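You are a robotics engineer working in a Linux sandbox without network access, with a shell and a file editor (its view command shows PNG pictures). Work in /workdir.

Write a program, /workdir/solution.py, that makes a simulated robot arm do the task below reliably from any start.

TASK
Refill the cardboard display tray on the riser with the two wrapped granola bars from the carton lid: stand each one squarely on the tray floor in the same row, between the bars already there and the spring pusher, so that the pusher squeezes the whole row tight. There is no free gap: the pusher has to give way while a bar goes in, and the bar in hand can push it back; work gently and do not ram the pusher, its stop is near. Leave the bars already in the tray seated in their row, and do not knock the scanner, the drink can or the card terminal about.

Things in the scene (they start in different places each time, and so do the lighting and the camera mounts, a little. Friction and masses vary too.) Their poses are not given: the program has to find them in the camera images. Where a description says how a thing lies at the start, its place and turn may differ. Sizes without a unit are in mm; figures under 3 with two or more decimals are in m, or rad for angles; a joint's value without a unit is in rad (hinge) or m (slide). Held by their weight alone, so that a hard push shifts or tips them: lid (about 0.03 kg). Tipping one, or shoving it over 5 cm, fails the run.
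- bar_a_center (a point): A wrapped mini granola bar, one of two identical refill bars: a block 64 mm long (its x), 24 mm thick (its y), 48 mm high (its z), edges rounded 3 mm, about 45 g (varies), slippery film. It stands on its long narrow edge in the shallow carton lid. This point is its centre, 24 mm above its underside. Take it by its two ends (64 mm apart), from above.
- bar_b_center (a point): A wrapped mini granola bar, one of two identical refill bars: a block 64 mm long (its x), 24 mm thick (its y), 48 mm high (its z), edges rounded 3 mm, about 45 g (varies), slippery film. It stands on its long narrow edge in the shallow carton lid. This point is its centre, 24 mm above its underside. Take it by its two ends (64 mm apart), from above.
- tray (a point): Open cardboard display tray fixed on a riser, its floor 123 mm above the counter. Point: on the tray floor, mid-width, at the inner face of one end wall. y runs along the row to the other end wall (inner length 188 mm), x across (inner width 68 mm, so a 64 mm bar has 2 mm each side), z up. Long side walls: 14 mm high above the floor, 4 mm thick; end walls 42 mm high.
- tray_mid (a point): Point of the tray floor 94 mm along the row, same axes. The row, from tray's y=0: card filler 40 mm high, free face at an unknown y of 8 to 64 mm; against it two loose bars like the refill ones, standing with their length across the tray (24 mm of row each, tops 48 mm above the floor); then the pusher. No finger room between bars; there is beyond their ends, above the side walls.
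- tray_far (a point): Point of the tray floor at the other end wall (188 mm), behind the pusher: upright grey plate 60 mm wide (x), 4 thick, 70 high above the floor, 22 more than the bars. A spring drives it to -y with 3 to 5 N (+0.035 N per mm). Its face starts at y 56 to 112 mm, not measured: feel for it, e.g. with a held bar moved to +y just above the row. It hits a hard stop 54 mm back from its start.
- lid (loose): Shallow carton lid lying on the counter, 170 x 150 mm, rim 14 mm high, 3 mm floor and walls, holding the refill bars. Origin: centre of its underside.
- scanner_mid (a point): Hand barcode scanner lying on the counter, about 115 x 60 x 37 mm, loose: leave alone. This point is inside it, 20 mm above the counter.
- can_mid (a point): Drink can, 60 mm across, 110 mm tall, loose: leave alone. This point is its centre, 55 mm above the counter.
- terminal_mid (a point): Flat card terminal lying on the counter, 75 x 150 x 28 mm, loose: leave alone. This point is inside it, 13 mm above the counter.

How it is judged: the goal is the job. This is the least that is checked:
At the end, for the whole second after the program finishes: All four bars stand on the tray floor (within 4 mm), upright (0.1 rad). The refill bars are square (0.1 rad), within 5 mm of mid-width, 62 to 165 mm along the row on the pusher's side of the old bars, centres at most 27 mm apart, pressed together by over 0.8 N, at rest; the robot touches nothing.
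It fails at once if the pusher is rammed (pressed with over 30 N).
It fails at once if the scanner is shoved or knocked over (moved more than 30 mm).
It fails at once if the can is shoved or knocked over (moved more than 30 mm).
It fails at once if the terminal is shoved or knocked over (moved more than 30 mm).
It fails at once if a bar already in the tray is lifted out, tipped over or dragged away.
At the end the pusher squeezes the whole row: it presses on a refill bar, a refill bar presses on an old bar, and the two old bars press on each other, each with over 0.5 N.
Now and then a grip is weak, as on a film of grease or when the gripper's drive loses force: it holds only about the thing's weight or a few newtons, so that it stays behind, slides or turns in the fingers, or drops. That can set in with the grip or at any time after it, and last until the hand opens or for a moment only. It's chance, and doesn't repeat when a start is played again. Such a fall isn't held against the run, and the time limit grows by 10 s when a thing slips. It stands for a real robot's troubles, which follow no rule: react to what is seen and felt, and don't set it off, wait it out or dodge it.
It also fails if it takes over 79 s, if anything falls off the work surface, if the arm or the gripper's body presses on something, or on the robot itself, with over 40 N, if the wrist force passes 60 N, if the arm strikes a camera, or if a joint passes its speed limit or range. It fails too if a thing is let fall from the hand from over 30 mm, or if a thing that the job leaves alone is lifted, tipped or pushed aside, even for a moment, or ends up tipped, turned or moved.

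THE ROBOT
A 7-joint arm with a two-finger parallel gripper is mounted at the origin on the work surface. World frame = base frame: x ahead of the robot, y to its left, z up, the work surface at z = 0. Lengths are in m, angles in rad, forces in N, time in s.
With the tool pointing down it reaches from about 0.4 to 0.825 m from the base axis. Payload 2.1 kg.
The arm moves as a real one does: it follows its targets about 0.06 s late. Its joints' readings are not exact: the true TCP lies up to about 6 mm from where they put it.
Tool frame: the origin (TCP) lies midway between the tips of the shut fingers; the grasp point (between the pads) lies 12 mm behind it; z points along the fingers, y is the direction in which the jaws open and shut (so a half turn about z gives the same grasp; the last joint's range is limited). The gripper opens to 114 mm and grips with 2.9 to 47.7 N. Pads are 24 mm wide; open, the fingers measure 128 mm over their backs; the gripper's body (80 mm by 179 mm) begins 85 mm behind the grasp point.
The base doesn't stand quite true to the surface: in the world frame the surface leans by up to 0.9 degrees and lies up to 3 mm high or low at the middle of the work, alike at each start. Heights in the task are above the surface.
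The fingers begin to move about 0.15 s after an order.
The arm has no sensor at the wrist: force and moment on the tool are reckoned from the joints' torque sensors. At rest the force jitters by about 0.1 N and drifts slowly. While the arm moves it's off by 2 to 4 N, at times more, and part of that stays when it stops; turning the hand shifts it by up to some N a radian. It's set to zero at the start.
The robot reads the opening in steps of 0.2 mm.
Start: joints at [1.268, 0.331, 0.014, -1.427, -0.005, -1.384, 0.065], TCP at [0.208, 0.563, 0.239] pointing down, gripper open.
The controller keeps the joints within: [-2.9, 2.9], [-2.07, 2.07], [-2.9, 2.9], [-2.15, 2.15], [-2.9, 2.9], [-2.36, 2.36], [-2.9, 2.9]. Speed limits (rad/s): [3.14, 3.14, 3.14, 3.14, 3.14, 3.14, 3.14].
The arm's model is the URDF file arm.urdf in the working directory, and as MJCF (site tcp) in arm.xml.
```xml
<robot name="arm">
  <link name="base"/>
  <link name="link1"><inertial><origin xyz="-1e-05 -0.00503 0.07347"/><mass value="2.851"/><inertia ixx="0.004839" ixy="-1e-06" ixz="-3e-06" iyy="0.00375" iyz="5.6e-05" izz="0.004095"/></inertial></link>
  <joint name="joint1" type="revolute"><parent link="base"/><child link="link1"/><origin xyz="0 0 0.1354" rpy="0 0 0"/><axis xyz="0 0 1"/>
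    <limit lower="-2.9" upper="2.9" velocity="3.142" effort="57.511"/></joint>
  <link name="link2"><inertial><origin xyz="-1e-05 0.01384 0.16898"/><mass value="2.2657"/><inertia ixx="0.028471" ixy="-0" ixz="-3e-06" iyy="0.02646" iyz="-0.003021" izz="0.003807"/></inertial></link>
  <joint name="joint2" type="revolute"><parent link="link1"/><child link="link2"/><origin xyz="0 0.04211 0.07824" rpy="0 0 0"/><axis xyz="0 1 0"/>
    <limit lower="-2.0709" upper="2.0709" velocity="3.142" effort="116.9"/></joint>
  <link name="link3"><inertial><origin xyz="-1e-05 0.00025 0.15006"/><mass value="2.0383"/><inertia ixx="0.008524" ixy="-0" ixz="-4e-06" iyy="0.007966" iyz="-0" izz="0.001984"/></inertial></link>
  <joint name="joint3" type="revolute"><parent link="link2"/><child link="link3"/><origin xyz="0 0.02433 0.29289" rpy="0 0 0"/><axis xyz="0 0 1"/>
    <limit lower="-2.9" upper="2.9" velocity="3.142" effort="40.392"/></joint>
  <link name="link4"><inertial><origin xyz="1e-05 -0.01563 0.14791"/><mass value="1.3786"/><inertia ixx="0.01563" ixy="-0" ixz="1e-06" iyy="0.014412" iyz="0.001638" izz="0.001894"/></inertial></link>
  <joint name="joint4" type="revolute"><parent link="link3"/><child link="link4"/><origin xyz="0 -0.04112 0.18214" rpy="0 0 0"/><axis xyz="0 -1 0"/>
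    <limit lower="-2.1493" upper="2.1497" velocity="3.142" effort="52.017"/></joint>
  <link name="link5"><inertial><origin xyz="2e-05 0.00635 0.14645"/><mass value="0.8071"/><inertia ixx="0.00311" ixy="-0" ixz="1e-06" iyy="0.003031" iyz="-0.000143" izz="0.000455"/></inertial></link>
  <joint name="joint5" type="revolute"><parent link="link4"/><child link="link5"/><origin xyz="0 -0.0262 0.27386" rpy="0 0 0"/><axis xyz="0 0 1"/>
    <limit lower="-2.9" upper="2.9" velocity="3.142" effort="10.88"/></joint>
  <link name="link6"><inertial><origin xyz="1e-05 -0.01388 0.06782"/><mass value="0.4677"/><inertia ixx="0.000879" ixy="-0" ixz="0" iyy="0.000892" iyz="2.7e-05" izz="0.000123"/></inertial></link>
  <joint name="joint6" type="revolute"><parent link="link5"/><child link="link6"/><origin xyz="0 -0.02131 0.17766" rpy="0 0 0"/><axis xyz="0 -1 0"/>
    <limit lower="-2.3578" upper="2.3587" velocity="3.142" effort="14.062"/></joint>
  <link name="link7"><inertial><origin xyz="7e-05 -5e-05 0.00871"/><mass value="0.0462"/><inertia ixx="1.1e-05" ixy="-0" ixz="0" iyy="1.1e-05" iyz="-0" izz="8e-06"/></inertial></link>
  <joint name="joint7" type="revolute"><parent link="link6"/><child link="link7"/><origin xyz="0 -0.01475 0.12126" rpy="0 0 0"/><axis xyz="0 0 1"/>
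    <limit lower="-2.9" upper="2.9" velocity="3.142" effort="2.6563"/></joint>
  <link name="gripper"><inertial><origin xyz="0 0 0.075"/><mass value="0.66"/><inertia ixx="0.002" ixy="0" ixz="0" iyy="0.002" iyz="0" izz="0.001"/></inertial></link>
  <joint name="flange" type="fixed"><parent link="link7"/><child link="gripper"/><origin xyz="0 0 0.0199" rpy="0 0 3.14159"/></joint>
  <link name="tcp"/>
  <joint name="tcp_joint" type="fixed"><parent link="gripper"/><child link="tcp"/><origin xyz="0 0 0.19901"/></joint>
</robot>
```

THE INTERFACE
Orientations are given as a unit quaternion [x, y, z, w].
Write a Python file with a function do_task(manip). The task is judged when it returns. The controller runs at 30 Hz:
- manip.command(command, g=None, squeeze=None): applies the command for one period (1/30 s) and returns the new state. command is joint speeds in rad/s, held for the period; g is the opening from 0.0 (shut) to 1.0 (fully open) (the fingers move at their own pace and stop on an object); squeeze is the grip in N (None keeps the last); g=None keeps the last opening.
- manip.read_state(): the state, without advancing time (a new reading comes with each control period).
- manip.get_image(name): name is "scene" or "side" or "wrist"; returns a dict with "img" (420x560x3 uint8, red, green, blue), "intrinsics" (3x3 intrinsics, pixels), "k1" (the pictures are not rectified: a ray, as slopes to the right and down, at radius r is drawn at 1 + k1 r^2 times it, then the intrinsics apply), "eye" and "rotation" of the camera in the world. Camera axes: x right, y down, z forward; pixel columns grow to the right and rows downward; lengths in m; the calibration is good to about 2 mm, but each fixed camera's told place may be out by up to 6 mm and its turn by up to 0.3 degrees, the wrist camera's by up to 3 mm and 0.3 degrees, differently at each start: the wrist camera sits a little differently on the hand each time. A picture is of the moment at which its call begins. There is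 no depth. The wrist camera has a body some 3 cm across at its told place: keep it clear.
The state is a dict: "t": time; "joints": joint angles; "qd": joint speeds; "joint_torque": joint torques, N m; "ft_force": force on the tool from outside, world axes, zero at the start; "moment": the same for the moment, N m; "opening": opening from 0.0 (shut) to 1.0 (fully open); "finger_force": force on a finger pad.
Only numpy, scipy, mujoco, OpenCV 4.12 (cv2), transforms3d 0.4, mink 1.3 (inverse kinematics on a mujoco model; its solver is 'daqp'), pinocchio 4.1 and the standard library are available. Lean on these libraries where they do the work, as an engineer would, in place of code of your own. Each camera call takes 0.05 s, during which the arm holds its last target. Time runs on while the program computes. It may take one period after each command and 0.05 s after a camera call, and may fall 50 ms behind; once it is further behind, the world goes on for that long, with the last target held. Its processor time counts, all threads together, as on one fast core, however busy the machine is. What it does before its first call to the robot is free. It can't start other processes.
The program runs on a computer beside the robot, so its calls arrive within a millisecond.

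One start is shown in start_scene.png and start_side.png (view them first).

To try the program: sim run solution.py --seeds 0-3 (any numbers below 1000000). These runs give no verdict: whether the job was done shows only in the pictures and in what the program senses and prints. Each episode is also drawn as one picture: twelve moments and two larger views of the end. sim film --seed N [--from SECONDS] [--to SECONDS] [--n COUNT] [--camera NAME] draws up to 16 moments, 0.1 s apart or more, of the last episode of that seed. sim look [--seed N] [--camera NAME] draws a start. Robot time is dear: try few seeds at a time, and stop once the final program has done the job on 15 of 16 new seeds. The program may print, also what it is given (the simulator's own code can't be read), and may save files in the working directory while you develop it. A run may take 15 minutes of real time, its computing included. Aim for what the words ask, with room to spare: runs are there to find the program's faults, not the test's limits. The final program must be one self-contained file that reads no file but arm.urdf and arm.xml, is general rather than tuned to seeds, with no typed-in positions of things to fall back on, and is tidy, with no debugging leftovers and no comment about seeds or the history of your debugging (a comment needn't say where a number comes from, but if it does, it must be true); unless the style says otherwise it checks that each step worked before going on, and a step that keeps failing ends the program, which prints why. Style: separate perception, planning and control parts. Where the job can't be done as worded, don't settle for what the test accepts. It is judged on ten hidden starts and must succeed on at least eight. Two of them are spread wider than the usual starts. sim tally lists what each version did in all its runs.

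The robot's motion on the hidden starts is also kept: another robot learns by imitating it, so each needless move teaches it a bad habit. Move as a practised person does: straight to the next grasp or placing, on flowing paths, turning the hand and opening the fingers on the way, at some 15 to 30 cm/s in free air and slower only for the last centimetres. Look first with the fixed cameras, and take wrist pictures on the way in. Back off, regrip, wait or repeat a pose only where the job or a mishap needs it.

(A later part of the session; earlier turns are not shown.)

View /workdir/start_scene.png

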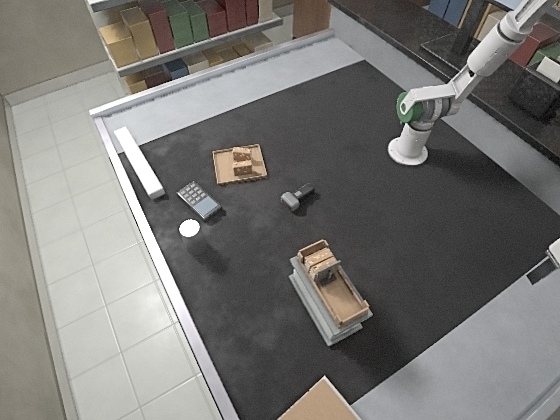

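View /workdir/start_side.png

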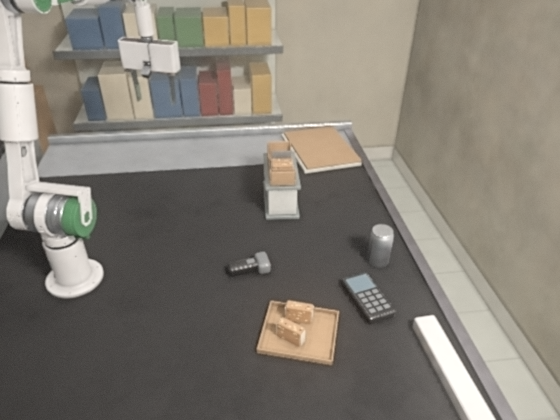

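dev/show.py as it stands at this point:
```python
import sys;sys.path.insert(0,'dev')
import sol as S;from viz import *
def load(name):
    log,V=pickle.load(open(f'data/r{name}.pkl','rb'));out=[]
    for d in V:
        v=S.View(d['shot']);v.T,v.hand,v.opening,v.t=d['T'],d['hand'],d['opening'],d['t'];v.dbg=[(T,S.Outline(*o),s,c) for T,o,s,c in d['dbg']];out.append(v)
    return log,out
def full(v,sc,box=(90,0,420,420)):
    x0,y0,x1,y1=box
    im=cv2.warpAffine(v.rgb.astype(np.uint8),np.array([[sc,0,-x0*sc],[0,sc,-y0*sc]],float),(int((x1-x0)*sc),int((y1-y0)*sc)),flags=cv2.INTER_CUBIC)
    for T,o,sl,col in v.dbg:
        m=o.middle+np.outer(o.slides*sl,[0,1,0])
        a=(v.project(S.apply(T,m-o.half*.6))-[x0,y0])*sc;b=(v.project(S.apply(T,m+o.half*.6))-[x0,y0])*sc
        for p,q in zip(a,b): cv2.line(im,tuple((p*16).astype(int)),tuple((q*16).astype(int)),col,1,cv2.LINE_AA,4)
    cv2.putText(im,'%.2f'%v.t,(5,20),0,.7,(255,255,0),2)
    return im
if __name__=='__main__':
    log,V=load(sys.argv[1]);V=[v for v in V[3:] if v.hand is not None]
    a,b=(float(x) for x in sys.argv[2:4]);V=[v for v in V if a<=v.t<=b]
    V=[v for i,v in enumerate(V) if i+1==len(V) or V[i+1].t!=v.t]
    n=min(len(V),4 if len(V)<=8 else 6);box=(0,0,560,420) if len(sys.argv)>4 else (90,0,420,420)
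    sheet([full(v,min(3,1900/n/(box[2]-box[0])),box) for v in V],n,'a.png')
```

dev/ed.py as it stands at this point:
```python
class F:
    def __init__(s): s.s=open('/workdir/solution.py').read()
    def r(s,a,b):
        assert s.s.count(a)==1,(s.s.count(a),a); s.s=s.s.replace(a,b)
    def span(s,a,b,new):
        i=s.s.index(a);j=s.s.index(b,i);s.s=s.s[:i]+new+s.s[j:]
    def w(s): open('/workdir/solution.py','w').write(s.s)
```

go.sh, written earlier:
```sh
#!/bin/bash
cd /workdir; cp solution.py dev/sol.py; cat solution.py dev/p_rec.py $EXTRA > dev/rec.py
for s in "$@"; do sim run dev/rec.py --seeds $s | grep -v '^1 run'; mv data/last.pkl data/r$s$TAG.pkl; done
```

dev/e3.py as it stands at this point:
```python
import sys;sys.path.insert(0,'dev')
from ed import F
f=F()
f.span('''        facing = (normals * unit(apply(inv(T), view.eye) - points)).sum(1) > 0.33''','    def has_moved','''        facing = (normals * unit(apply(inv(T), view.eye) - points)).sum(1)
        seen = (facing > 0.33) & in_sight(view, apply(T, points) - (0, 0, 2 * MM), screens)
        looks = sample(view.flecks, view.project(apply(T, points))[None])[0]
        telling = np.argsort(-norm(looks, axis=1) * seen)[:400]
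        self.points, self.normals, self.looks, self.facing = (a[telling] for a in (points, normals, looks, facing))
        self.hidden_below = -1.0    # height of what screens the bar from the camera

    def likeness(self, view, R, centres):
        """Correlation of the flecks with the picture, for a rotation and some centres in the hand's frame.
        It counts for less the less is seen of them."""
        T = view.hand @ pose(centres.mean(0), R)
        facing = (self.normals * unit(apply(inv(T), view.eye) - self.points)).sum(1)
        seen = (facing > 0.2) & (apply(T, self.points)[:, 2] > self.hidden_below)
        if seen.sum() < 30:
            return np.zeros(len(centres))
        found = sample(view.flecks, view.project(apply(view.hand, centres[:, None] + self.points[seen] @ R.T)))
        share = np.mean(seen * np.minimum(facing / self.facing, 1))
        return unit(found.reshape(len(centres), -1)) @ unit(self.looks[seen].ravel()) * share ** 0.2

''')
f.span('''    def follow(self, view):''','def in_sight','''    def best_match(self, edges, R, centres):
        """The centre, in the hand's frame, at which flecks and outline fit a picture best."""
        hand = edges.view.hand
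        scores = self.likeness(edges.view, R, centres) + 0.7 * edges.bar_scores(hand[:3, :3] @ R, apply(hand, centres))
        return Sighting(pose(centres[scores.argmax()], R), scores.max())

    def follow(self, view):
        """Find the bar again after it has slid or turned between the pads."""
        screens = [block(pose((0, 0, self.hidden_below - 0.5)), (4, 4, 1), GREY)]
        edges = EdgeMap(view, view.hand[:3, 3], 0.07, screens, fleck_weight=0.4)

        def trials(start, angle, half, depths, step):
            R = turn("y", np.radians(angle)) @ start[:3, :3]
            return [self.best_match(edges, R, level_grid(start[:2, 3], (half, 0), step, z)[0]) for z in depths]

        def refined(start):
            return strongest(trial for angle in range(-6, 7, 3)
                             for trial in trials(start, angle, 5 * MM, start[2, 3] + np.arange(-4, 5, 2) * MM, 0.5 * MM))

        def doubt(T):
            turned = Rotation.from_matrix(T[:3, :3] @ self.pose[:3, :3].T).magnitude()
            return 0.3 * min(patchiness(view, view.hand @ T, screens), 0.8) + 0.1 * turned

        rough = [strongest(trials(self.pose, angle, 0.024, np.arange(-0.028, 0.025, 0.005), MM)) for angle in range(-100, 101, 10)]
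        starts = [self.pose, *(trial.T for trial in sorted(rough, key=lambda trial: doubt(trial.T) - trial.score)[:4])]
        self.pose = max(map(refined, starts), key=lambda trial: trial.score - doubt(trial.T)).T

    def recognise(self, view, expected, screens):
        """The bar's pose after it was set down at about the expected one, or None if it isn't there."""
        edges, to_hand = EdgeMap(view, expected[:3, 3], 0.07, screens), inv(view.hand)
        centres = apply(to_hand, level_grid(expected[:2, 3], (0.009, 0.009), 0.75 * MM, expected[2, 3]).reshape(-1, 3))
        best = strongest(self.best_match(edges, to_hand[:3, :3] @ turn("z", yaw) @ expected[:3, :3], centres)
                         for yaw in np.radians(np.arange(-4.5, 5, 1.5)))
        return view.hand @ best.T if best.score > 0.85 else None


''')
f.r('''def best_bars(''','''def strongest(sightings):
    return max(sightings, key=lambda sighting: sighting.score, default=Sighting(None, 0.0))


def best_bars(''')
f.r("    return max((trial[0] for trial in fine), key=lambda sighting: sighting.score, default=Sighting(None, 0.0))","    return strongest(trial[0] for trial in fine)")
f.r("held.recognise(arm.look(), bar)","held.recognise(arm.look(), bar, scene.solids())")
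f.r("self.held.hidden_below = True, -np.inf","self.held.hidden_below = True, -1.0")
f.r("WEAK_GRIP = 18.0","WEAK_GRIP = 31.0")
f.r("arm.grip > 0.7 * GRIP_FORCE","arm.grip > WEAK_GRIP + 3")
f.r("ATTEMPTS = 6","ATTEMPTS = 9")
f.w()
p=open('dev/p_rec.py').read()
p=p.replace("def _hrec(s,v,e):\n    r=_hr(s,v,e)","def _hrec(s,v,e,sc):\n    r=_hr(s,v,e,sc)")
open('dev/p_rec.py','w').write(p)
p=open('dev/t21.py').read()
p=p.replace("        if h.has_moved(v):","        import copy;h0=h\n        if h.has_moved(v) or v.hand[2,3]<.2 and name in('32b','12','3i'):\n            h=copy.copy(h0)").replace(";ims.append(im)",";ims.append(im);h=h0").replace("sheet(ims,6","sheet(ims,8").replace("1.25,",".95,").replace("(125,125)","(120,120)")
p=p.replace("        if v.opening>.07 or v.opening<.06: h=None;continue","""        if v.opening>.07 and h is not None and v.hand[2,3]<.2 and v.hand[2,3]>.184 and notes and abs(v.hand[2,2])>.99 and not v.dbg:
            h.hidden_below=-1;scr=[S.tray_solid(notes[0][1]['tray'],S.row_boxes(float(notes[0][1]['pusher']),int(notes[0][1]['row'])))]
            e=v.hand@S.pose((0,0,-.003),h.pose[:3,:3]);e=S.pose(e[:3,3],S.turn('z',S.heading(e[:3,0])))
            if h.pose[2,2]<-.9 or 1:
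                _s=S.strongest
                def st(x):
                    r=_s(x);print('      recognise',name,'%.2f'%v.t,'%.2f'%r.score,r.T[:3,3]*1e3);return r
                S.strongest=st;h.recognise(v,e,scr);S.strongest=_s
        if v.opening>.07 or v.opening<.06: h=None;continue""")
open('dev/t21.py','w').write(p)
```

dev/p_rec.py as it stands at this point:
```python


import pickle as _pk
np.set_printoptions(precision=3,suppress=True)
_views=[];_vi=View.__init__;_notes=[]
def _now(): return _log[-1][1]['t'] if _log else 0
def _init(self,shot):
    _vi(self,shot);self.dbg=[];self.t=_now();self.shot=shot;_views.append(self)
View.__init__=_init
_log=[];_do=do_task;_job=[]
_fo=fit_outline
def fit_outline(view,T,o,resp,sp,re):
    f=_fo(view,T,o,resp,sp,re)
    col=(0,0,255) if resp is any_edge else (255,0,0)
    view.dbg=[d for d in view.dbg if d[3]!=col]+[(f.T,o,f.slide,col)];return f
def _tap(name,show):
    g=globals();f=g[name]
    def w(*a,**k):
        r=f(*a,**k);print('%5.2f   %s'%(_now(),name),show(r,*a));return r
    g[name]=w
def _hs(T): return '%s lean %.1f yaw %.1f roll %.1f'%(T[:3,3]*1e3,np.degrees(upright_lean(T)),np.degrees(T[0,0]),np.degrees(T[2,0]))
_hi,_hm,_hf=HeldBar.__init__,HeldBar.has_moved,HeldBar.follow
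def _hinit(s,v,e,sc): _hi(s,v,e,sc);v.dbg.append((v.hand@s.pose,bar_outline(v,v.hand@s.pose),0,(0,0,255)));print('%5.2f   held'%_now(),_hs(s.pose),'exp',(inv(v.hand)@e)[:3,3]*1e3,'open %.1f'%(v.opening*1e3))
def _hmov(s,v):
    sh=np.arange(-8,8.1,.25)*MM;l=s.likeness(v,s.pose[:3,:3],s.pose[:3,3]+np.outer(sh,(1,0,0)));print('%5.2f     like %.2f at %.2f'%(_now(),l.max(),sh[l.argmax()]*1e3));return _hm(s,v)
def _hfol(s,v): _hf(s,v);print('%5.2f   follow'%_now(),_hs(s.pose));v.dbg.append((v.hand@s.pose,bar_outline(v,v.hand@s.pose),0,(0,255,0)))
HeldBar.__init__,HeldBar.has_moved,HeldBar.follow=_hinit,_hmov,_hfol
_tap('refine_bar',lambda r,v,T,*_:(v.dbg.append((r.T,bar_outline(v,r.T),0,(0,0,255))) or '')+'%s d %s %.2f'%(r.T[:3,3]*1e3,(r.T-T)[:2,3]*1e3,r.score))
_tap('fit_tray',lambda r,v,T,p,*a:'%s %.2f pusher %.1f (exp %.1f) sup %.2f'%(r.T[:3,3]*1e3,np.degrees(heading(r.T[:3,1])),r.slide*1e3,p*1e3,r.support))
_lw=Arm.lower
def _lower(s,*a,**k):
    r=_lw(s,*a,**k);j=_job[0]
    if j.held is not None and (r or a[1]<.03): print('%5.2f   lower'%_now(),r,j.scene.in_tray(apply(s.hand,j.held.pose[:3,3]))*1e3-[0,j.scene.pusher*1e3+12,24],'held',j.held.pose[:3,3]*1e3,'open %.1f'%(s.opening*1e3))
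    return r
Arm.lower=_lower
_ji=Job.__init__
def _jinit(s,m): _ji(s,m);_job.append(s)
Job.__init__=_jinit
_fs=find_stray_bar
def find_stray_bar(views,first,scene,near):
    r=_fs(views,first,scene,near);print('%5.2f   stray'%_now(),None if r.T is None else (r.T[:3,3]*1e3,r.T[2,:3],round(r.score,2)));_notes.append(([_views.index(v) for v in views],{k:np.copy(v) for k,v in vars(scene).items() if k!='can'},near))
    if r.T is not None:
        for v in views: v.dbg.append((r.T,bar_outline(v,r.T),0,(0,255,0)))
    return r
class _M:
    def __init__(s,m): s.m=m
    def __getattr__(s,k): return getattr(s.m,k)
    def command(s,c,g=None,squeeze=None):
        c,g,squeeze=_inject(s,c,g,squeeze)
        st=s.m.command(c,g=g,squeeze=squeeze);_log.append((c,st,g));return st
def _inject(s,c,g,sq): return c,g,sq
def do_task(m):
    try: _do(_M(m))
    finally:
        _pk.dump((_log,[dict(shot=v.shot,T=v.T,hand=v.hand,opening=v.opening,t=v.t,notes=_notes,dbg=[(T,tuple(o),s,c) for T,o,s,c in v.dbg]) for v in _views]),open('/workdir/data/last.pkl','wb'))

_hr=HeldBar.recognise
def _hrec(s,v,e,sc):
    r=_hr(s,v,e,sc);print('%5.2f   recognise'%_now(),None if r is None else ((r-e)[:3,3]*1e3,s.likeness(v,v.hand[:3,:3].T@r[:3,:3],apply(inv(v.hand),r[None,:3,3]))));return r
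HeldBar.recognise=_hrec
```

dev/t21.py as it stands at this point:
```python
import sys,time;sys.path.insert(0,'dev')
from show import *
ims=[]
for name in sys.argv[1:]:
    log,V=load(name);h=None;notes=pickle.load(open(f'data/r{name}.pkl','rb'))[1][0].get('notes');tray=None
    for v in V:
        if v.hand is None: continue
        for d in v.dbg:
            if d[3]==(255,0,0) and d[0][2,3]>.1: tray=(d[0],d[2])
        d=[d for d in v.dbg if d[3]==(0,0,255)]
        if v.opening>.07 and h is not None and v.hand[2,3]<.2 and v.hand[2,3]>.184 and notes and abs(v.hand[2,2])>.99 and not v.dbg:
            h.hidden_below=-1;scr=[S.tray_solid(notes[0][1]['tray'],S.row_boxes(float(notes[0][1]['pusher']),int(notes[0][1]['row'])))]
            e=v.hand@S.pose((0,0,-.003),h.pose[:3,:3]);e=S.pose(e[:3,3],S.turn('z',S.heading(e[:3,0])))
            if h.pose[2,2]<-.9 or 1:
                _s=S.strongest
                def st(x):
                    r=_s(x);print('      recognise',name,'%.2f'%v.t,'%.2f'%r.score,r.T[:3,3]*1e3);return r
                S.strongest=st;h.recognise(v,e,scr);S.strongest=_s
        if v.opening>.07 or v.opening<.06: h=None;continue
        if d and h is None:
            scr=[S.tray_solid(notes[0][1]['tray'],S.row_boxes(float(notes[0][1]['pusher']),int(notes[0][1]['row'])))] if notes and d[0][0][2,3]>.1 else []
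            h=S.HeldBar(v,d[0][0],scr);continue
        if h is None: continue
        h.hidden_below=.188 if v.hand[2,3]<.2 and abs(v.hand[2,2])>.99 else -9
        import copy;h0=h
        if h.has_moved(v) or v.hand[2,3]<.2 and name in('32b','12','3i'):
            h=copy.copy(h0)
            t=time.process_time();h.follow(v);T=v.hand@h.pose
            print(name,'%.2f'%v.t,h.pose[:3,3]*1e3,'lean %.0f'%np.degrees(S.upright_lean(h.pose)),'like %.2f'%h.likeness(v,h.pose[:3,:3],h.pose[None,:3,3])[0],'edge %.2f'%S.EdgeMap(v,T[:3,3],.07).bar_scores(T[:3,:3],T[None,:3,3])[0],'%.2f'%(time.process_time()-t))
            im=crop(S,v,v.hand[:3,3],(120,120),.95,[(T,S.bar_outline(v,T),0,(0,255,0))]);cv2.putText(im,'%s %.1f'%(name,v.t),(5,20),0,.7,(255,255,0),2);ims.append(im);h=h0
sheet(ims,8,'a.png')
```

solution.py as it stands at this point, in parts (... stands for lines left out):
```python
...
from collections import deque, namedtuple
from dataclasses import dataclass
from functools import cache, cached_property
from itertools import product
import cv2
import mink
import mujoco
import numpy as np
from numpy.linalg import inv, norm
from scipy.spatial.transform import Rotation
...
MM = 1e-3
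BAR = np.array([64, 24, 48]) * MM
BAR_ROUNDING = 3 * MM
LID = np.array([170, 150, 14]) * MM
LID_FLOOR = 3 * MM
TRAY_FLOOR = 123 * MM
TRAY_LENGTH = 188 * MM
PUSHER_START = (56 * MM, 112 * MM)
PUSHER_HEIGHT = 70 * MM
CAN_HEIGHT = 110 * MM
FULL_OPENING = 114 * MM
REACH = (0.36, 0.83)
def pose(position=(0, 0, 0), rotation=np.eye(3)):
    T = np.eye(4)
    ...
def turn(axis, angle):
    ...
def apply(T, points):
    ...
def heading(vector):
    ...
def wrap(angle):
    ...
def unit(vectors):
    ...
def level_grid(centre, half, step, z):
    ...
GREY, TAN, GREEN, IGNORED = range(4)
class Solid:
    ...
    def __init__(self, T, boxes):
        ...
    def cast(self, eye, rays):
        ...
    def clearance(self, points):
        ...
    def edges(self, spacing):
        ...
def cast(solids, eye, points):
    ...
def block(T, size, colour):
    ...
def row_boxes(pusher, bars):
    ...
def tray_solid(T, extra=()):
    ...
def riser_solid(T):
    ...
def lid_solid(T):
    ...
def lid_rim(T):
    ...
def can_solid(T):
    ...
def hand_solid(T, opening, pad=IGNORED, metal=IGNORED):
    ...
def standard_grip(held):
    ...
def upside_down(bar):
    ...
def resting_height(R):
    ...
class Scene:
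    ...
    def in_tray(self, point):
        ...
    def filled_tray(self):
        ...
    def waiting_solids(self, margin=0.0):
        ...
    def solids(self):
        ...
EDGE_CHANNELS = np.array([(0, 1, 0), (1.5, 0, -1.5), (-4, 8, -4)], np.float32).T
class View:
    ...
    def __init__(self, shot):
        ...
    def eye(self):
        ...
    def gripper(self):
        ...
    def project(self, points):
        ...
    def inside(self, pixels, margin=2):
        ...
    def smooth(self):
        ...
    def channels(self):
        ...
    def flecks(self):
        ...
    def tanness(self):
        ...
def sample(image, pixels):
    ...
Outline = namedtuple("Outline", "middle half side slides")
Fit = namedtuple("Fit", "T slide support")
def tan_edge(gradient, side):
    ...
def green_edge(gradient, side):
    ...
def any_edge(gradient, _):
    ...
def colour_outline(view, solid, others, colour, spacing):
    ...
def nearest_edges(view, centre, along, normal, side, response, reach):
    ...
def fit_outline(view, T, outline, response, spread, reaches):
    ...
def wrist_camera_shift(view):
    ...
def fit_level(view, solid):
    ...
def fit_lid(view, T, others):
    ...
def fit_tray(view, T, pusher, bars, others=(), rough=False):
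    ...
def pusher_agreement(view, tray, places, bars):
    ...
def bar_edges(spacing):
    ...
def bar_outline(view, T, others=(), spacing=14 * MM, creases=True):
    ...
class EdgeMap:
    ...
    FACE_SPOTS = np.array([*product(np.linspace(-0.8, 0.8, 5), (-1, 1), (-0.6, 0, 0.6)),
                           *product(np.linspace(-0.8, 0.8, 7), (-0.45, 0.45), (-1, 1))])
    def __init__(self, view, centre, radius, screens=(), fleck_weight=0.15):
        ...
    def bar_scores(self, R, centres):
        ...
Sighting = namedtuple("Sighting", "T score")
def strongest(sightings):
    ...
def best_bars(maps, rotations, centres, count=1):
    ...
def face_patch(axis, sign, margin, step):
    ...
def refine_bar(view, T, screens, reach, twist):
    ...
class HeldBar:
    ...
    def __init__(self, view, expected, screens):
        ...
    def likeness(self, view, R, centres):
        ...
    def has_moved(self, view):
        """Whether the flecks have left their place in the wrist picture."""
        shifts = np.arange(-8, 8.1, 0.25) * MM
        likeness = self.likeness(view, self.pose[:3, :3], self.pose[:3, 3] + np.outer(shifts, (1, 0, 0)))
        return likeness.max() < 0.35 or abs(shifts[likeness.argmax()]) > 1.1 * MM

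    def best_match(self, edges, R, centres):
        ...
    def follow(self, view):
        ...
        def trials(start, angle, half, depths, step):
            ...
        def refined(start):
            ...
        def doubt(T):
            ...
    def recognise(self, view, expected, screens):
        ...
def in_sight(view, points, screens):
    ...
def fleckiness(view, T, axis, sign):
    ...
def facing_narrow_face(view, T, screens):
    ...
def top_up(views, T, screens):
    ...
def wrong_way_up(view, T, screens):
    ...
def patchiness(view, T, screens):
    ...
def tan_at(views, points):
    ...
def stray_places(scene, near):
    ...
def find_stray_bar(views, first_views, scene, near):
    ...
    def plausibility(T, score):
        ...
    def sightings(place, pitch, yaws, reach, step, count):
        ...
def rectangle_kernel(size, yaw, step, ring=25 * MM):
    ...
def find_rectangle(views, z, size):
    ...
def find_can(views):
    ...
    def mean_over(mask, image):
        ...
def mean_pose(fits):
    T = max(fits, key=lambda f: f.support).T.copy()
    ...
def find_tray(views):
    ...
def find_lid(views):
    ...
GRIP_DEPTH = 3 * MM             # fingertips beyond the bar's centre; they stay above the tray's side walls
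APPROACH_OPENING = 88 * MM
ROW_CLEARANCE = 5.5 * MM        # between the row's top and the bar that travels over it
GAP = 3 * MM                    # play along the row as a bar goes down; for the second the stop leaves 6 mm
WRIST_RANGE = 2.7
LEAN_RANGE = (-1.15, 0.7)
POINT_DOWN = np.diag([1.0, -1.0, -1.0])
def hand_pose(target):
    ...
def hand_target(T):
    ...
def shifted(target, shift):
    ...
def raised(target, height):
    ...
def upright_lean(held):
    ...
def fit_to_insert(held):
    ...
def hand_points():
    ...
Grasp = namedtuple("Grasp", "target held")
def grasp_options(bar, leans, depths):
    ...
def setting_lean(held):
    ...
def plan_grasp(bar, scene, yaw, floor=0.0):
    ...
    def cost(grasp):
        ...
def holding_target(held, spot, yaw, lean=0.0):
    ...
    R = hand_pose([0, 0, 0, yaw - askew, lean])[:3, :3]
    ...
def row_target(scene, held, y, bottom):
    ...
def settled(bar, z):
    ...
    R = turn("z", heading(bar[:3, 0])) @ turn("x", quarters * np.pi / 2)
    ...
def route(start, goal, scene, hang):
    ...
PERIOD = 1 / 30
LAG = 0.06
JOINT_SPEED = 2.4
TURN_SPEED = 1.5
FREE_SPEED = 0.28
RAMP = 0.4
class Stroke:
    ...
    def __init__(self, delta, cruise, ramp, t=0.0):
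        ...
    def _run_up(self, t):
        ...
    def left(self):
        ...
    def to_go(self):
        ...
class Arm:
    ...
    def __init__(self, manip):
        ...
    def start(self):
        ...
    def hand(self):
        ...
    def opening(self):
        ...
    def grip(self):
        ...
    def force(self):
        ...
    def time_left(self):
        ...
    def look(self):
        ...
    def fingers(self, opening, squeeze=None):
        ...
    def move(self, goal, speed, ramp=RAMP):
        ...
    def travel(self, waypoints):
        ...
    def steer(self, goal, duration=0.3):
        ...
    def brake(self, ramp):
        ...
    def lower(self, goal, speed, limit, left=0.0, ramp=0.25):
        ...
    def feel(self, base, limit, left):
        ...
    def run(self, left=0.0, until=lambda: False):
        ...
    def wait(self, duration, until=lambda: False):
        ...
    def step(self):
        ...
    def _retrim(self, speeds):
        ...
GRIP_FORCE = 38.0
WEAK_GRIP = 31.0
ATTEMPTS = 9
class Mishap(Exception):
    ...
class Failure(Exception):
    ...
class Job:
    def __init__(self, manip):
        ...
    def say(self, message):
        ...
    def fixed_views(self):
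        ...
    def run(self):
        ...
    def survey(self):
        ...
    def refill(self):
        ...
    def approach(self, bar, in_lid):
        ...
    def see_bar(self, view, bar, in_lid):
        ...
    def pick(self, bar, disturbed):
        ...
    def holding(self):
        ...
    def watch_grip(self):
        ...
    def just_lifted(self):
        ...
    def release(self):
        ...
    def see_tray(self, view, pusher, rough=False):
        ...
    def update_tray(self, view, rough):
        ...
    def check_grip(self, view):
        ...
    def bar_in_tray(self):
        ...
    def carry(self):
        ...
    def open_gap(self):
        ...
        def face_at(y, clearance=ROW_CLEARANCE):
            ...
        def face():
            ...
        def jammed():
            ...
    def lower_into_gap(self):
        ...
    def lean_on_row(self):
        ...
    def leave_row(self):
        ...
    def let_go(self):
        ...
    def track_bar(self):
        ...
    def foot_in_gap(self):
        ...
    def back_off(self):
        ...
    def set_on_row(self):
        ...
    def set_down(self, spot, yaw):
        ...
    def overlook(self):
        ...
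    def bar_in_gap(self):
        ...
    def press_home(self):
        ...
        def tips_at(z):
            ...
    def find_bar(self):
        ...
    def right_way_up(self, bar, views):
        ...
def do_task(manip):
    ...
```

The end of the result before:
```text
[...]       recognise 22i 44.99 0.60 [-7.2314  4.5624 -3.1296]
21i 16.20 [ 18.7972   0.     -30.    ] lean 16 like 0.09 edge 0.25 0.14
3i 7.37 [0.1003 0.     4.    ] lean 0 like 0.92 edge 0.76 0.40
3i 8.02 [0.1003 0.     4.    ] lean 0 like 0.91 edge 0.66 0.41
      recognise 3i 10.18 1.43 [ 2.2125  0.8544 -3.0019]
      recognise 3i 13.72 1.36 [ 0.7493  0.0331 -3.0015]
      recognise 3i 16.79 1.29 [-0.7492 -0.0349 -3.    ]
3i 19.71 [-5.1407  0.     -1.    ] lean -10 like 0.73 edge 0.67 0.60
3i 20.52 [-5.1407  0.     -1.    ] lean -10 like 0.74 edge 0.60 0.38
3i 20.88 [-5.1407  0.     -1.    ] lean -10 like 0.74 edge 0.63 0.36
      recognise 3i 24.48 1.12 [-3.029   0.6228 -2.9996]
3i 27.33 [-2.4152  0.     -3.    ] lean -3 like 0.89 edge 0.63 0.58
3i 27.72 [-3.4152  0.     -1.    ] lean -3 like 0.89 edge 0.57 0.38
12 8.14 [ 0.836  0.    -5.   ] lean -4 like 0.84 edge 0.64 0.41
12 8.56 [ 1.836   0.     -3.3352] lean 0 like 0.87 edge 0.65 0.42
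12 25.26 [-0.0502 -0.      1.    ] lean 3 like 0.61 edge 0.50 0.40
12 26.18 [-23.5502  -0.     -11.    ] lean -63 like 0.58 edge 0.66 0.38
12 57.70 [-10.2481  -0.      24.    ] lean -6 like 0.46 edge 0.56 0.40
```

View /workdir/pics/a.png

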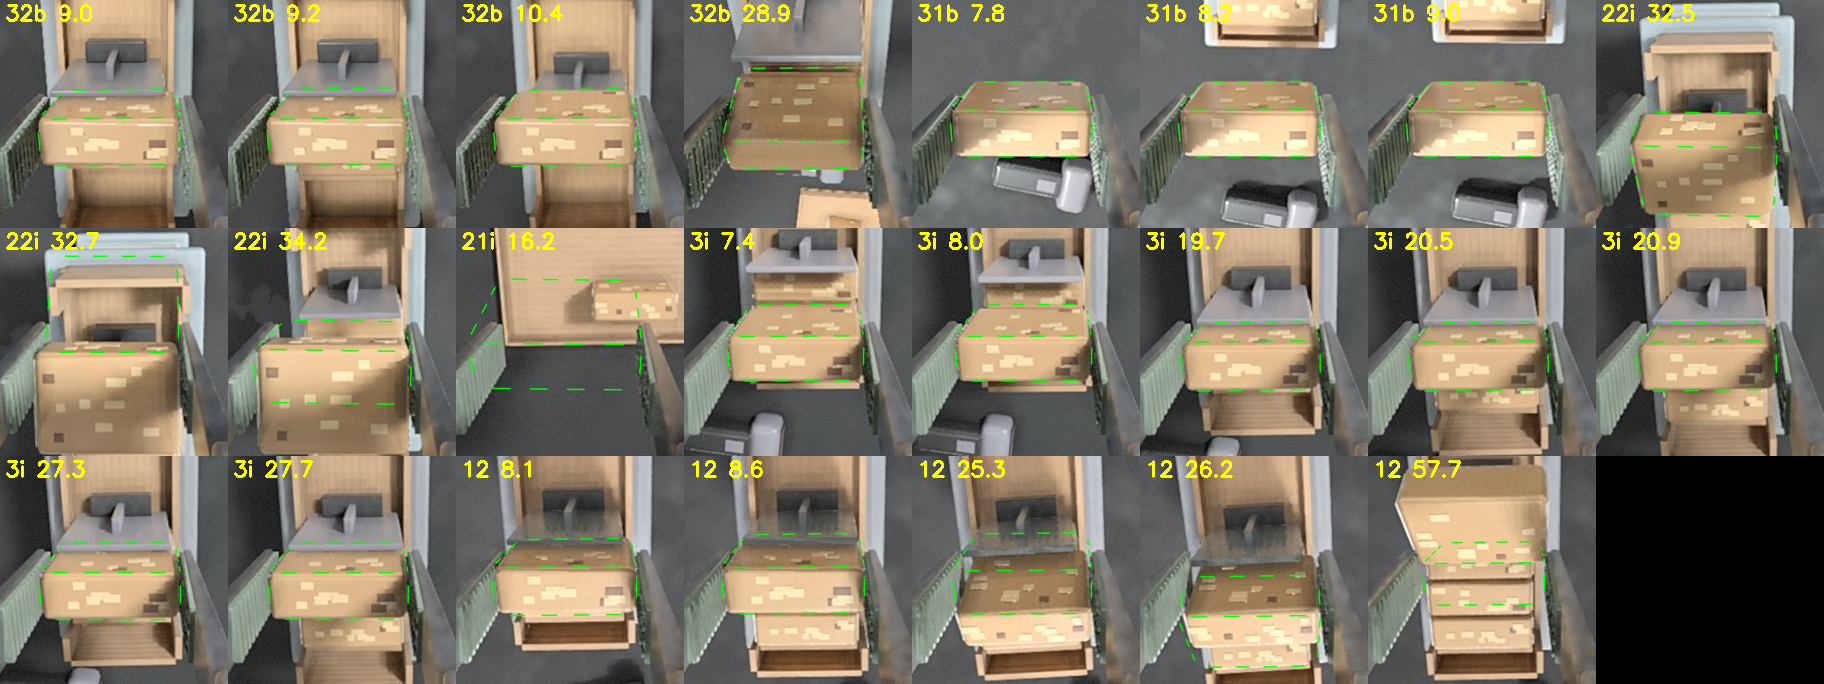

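```bash
cd /workdir && cat > dev/t22.py <<'EOF'
import sys,time;sys.path.insert(0,'dev')
from show import *
ims=[]
for name,t0,ts in [('22i',27.64,(32.52,32.74,34.18)),('32b',4.99,(9.19,))]:
  log,V=load(name);at=lambda t:min([v for v in V if v.hand is not None],key=lambda v:abs(v.t-t))
  v=at(t0);h=S.HeldBar(v,[d for d in v.dbg if d[3]==(0,0,255)][0][0],[])
  for t in ts:
    v=at(t);h.hidden_below=.188 if v.hand[2,3]<.2 else -1
    scr=[S.block(S.pose((0,0,h.hidden_below-.5)),(4,4,1),0)];e=S.EdgeMap(v,v.hand[:3,3],.07,scr,.4);e0=S.EdgeMap(v,v.hand[:3,3],.07,(),.4);out=[]
    for a in range(-120,101,10):
        R=S.turn('y',np.radians(a))@h.pose[:3,:3]
        b=S.strongest(h.best_match(e,R,S.level_grid(h.pose[:2,3],(.026,0),.001,z)[0]) for z in np.arange(-.036,.025,.003));T=v.hand@b.T
        tan=S.tan_at([v],S.apply(T,S.EdgeMap.FACE_SPOTS*S.BAR/2*.9)[None]).mean()
        out.append((b.score,a,b.T[0,3]*1e3,b.T[2,3]*1e3,h.likeness(v,R,b.T[None,:3,3])[0],e.bar_scores(T[:3,:3],T[None,:3,3])[0],e0.bar_scores(T[:3,:3],T[None,:3,3])[0],S.patchiness(v,T,scr),tan,T))
    out.sort(key=lambda o:-o[0]);print(name,t)
    for o in out[:8]:
        print('   ',np.round(o[:-1],2));ims.append(crop(S,v,v.hand[:3,3],(120,120),.95,[(o[-1],S.bar_outline(v,o[-1]),0,(0,255,0))]))
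sheet(ims,8,'a.png')
EOF
python dev/t22.py
```

View /workdir/pics/a.png

```text
22i 32.52
    [  1.22 -70.   -17.42 -18.     0.69   0.74   0.74   0.28   1.  ]
    [  1.18 -80.   -19.42 -21.     0.67   0.7    0.7    0.44   1.  ]
    [  1.02 -60.   -11.42  12.     0.     0.82   0.53   0.     0.82]
    [  0.95 -50.    -8.42  15.     0.     0.72   0.51   0.     0.86]
    [ 0.93 30.    7.58 15.    0.32  0.78  0.61  0.01  0.91]
    [ 0.89 20.   12.58 -3.    0.49  0.42  0.49  0.61  0.92]
    [  0.85 -90.   -21.42 -21.     0.42   0.67   0.67   0.48   0.98]
    [  0.82 -40.    -2.42  15.     0.19   0.91   0.59   0.05   0.85]
22i 32.74
    [  0.86 100.   -16.42 -27.     0.38   0.71   0.71   0.41   1.  ]
    [  0.84 -90.   -15.42 -24.     0.33   0.64   0.64   0.6    1.  ]
    [  0.8   90.   -17.42 -27.     0.33   0.62   0.62   0.49   1.  ]
    [  0.8   80.   -15.42 -30.     0.25   0.76   0.76   0.58   1.  ]
    [ 0.8  60.   23.58  3.    0.24  0.58  0.56  0.    0.63]
    [ 0.78 70.   21.58  0.    0.28  0.72  0.54  0.    0.73]
    [  0.78 -10.    -6.42 -15.     0.26   0.73   0.62   0.44   0.98]
    [ 0.76 50.   15.58  3.    0.25  0.64  0.51  0.    0.97]
22i 34.18
    [  0.77 100.   -10.42 -33.     0.35   0.62   0.62   0.56   1.  ]
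    [  0.73  90.   -12.42 -33.     0.3    0.6    0.6    0.61   1.  ]
    [  0.72  80.   -12.42 -33.     0.19   0.66   0.66   0.63   1.  ]
    [  0.72 -90.   -10.42 -30.     0.26   0.57   0.57   0.59   1.  ]
    [  0.7  -10.     0.58 -21.     0.26   0.63   0.63   0.25   0.97]
    [  0.69   0.     3.58 -21.     0.27   0.65   0.65   0.52   0.95]
    [  0.68  70.   -13.42 -33.     0.14   0.75   0.75   0.68   1.  ]
    [  0.66 -20.    -3.42 -24.     0.19   0.67   0.67   0.3    1.  ]
32b 9.19
    [ 1.35  0.   -3.4   0.    0.84  0.72  0.59  0.15  0.91]
    [  1.24 -10.    -4.4   -6.     0.8    0.62   0.69   0.07   1.  ]
    [  1.24 -50.   -18.4  -15.     0.79   0.55   0.55   0.19   0.95]
    [ 1.23 10.    1.6  -3.    0.7   0.76  0.59  0.49  0.78]
    [  1.19 -60.   -21.4  -18.     0.77   0.55   0.55   0.59   0.93]
    [  1.16 -40.   -20.4   -3.     0.71   0.4    0.38   0.07   0.97]
    [  1.15 -20.   -10.4   -3.     0.78   0.43   0.43   0.08   1.  ]
    [  1.15 -30.   -13.4   -6.     0.77   0.46   0.46   0.08   0.97]
```

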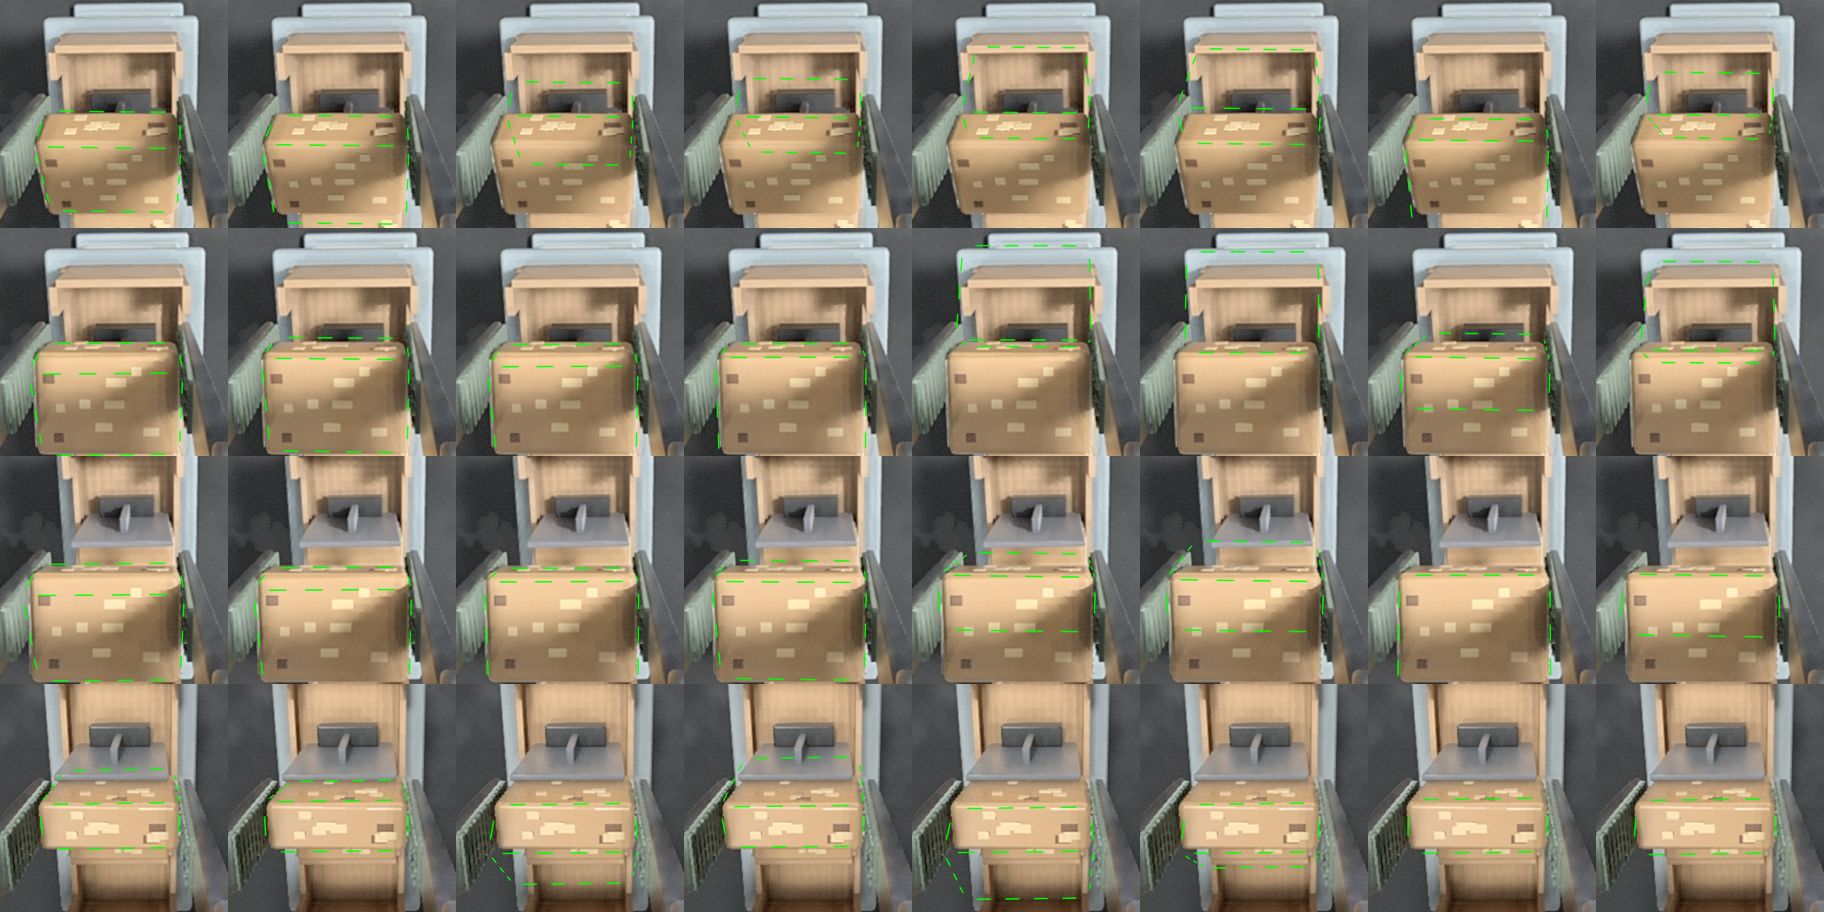

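```bash
cd /workdir && cat > dev/e3.py <<'EOF'
import sys;sys.path.insert(0,'dev')
from ed import F
f=F()
f.r('''        """Correlation of the flecks with the picture, for a rotation and some centres in the hand's frame.
        It counts for less the less is seen of them."""''','''        """Correlation of the flecks with the picture, for a rotation and some centres in the hand's frame,
        and the share of them that would show."""''')
f.r('''        if seen.sum() < 30:
            return np.zeros(len(centres))''','''        if seen.sum() < 30:
            return np.zeros(len(centres)), 0.0''')
f.r("unit(self.looks[seen].ravel()) * share ** 0.2","unit(self.looks[seen].ravel()), share")
f.r("        likeness = self.likeness(view, self.pose","        likeness, _ = self.likeness(view, self.pose")
f.r('''fit a picture best."""
        hand = edges.view.hand
        scores = self.likeness(edges.view, R, centres) + 0.7''','''fit a picture best. Flecks that should
        show and don't match count against it."""
        hand = edges.view.hand
        likeness, share = self.likeness(edges.view, R, centres)
        scores = np.sqrt(share) * (likeness - 0.45) + 0.7''')
f.span('''        screens = [block(pose((0, 0, self.hidden_below''','''
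        def trials''','''        edges = EdgeMap(view, view.hand[:3, 3], 0.07, fleck_weight=0.4)
''')
f.span('''        def doubt(T):''','''    def recognise''','''        def merit(trial):
            turned = Rotation.from_matrix(trial.T[:3, :3] @ self.pose[:3, :3].T).magnitude()
            return trial.score - 0.1 * min(turned, 0.8)

        depths = np.arange(-0.033, 0.025, 0.005)
        rough = [strongest(trials(self.pose, angle, 0.024, depths, MM)) for angle in range(-100, 51, 10)]
        starts = [self.pose, *(trial.T for trial in sorted(rough, key=merit)[-3:])]
        self.pose = max(map(refined, starts), key=merit).T

''')
f.r("best.score > 0.85 else None","best.score > 0.45 else None")
f.w()
p=open('dev/p_rec.py').read()
p=p.replace("np.outer(sh,(1,0,0)));","np.outer(sh,(1,0,0)))[0];")
open('dev/p_rec.py','w').write(p)
p=open('dev/t21.py').read()
p=p.replace("h.pose[None,:3,3])[0],","h.pose[None,:3,3])[0][0],")
open('dev/t21.py','w').write(p)
EOF
python dev/e3.py; dev/go.sh; python dev/t21.py 32b 31b 31a 22i 3i
```

```text
32b 8.97 [-2.8966 -0.     -3.3833] lean -3 like 0.89 edge 0.55 0.30
32b 9.19 [-2.8966 -0.     -3.3833] lean -3 like 0.89 edge 0.52 0.30
32b 10.42 [-2.8966 -0.     -3.3833] lean -3 like 0.95 edge 0.66 0.32
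      recognise 32b 13.47 0.27 [-5.7091  8.3193 -3.0885]
32b 28.89 [ 1.0382  0.     -3.3933] lean -152 like 0.83 edge 0.67 0.52
      recognise 32b 41.52 0.49 [-8.0791  7.1908 -3.1453]
      recognise 32b 45.02 0.39 [ 9.6692  3.8819 -3.0267]
31b 7.81 [ 0.7024 -0.     -3.    ] lean -3 like 0.76 edge 0.94 0.43
31b 8.19 [ 0.7024 -0.     -3.    ] lean -3 like 0.74 edge 0.89 0.31
31b 8.98 [ 0.7024 -0.     -3.    ] lean -3 like 0.75 edge 0.88 0.32
      recognise 31a 36.62 0.78 [ 6.0715  2.0489 -3.0297]
      recognise 31a 43.36 0.83 [-8.192   1.7899 -2.9983]
      recognise 31a 50.02 0.81 [-6.6773  2.4572 -2.9946]
      recognise 31a 56.68 0.82 [-8.1923  1.7884 -3.0011]
      recognise 31a 63.35 0.80 [-5.9697  0.9616 -2.9895]
      recognise 22i 18.73 0.58 [ 0.9623  5.3746 -3.0235]
22i 32.52 [-17.4223  -0.     -20.    ] lean -73 like 0.87 edge 0.71 0.27
22i 32.74 [-14.9223  -0.     -27.    ] lean -103 like 0.00 edge 0.78 0.23
22i 34.18 [-10.4223  -0.     -31.    ] lean -106 like 0.00 edge 0.74 0.29
      recognise 22i 44.99 0.30 [-7.2314  4.5624 -3.1296]
3i 7.37 [0.1003 0.     4.    ] lean 0 like 0.92 edge 0.76 0.31
3i 8.02 [0.1003 0.     4.    ] lean 0 like 0.92 edge 0.66 0.31
      recognise 3i 10.18 0.98 [ 2.2125  0.8544 -3.0019]
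      recognise 3i 13.72 0.91 [ 0.7493  0.0331 -3.0015]
      recognise 3i 16.79 0.84 [-0.7492 -0.0349 -3.    ]
3i 19.71 [-6.1407  0.     -2.    ] lean -13 like 0.96 edge 0.71 0.50
3i 20.52 [-6.1407  0.     -2.    ] lean -13 like 0.96 edge 0.62 0.29
3i 20.88 [-6.1407  0.     -2.    ] lean -13 like 0.97 edge 0.65 0.28
      recognise 3i 24.48 0.67 [-3.029   0.6228 -2.9996]
3i 27.33 [-3.9152  0.     -2.5811] lean -6 like 0.91 edge 0.66 0.50
3i 27.72 [-3.4152  0.     -3.    ] lean -6 like 0.91 edge 0.62 0.29
```

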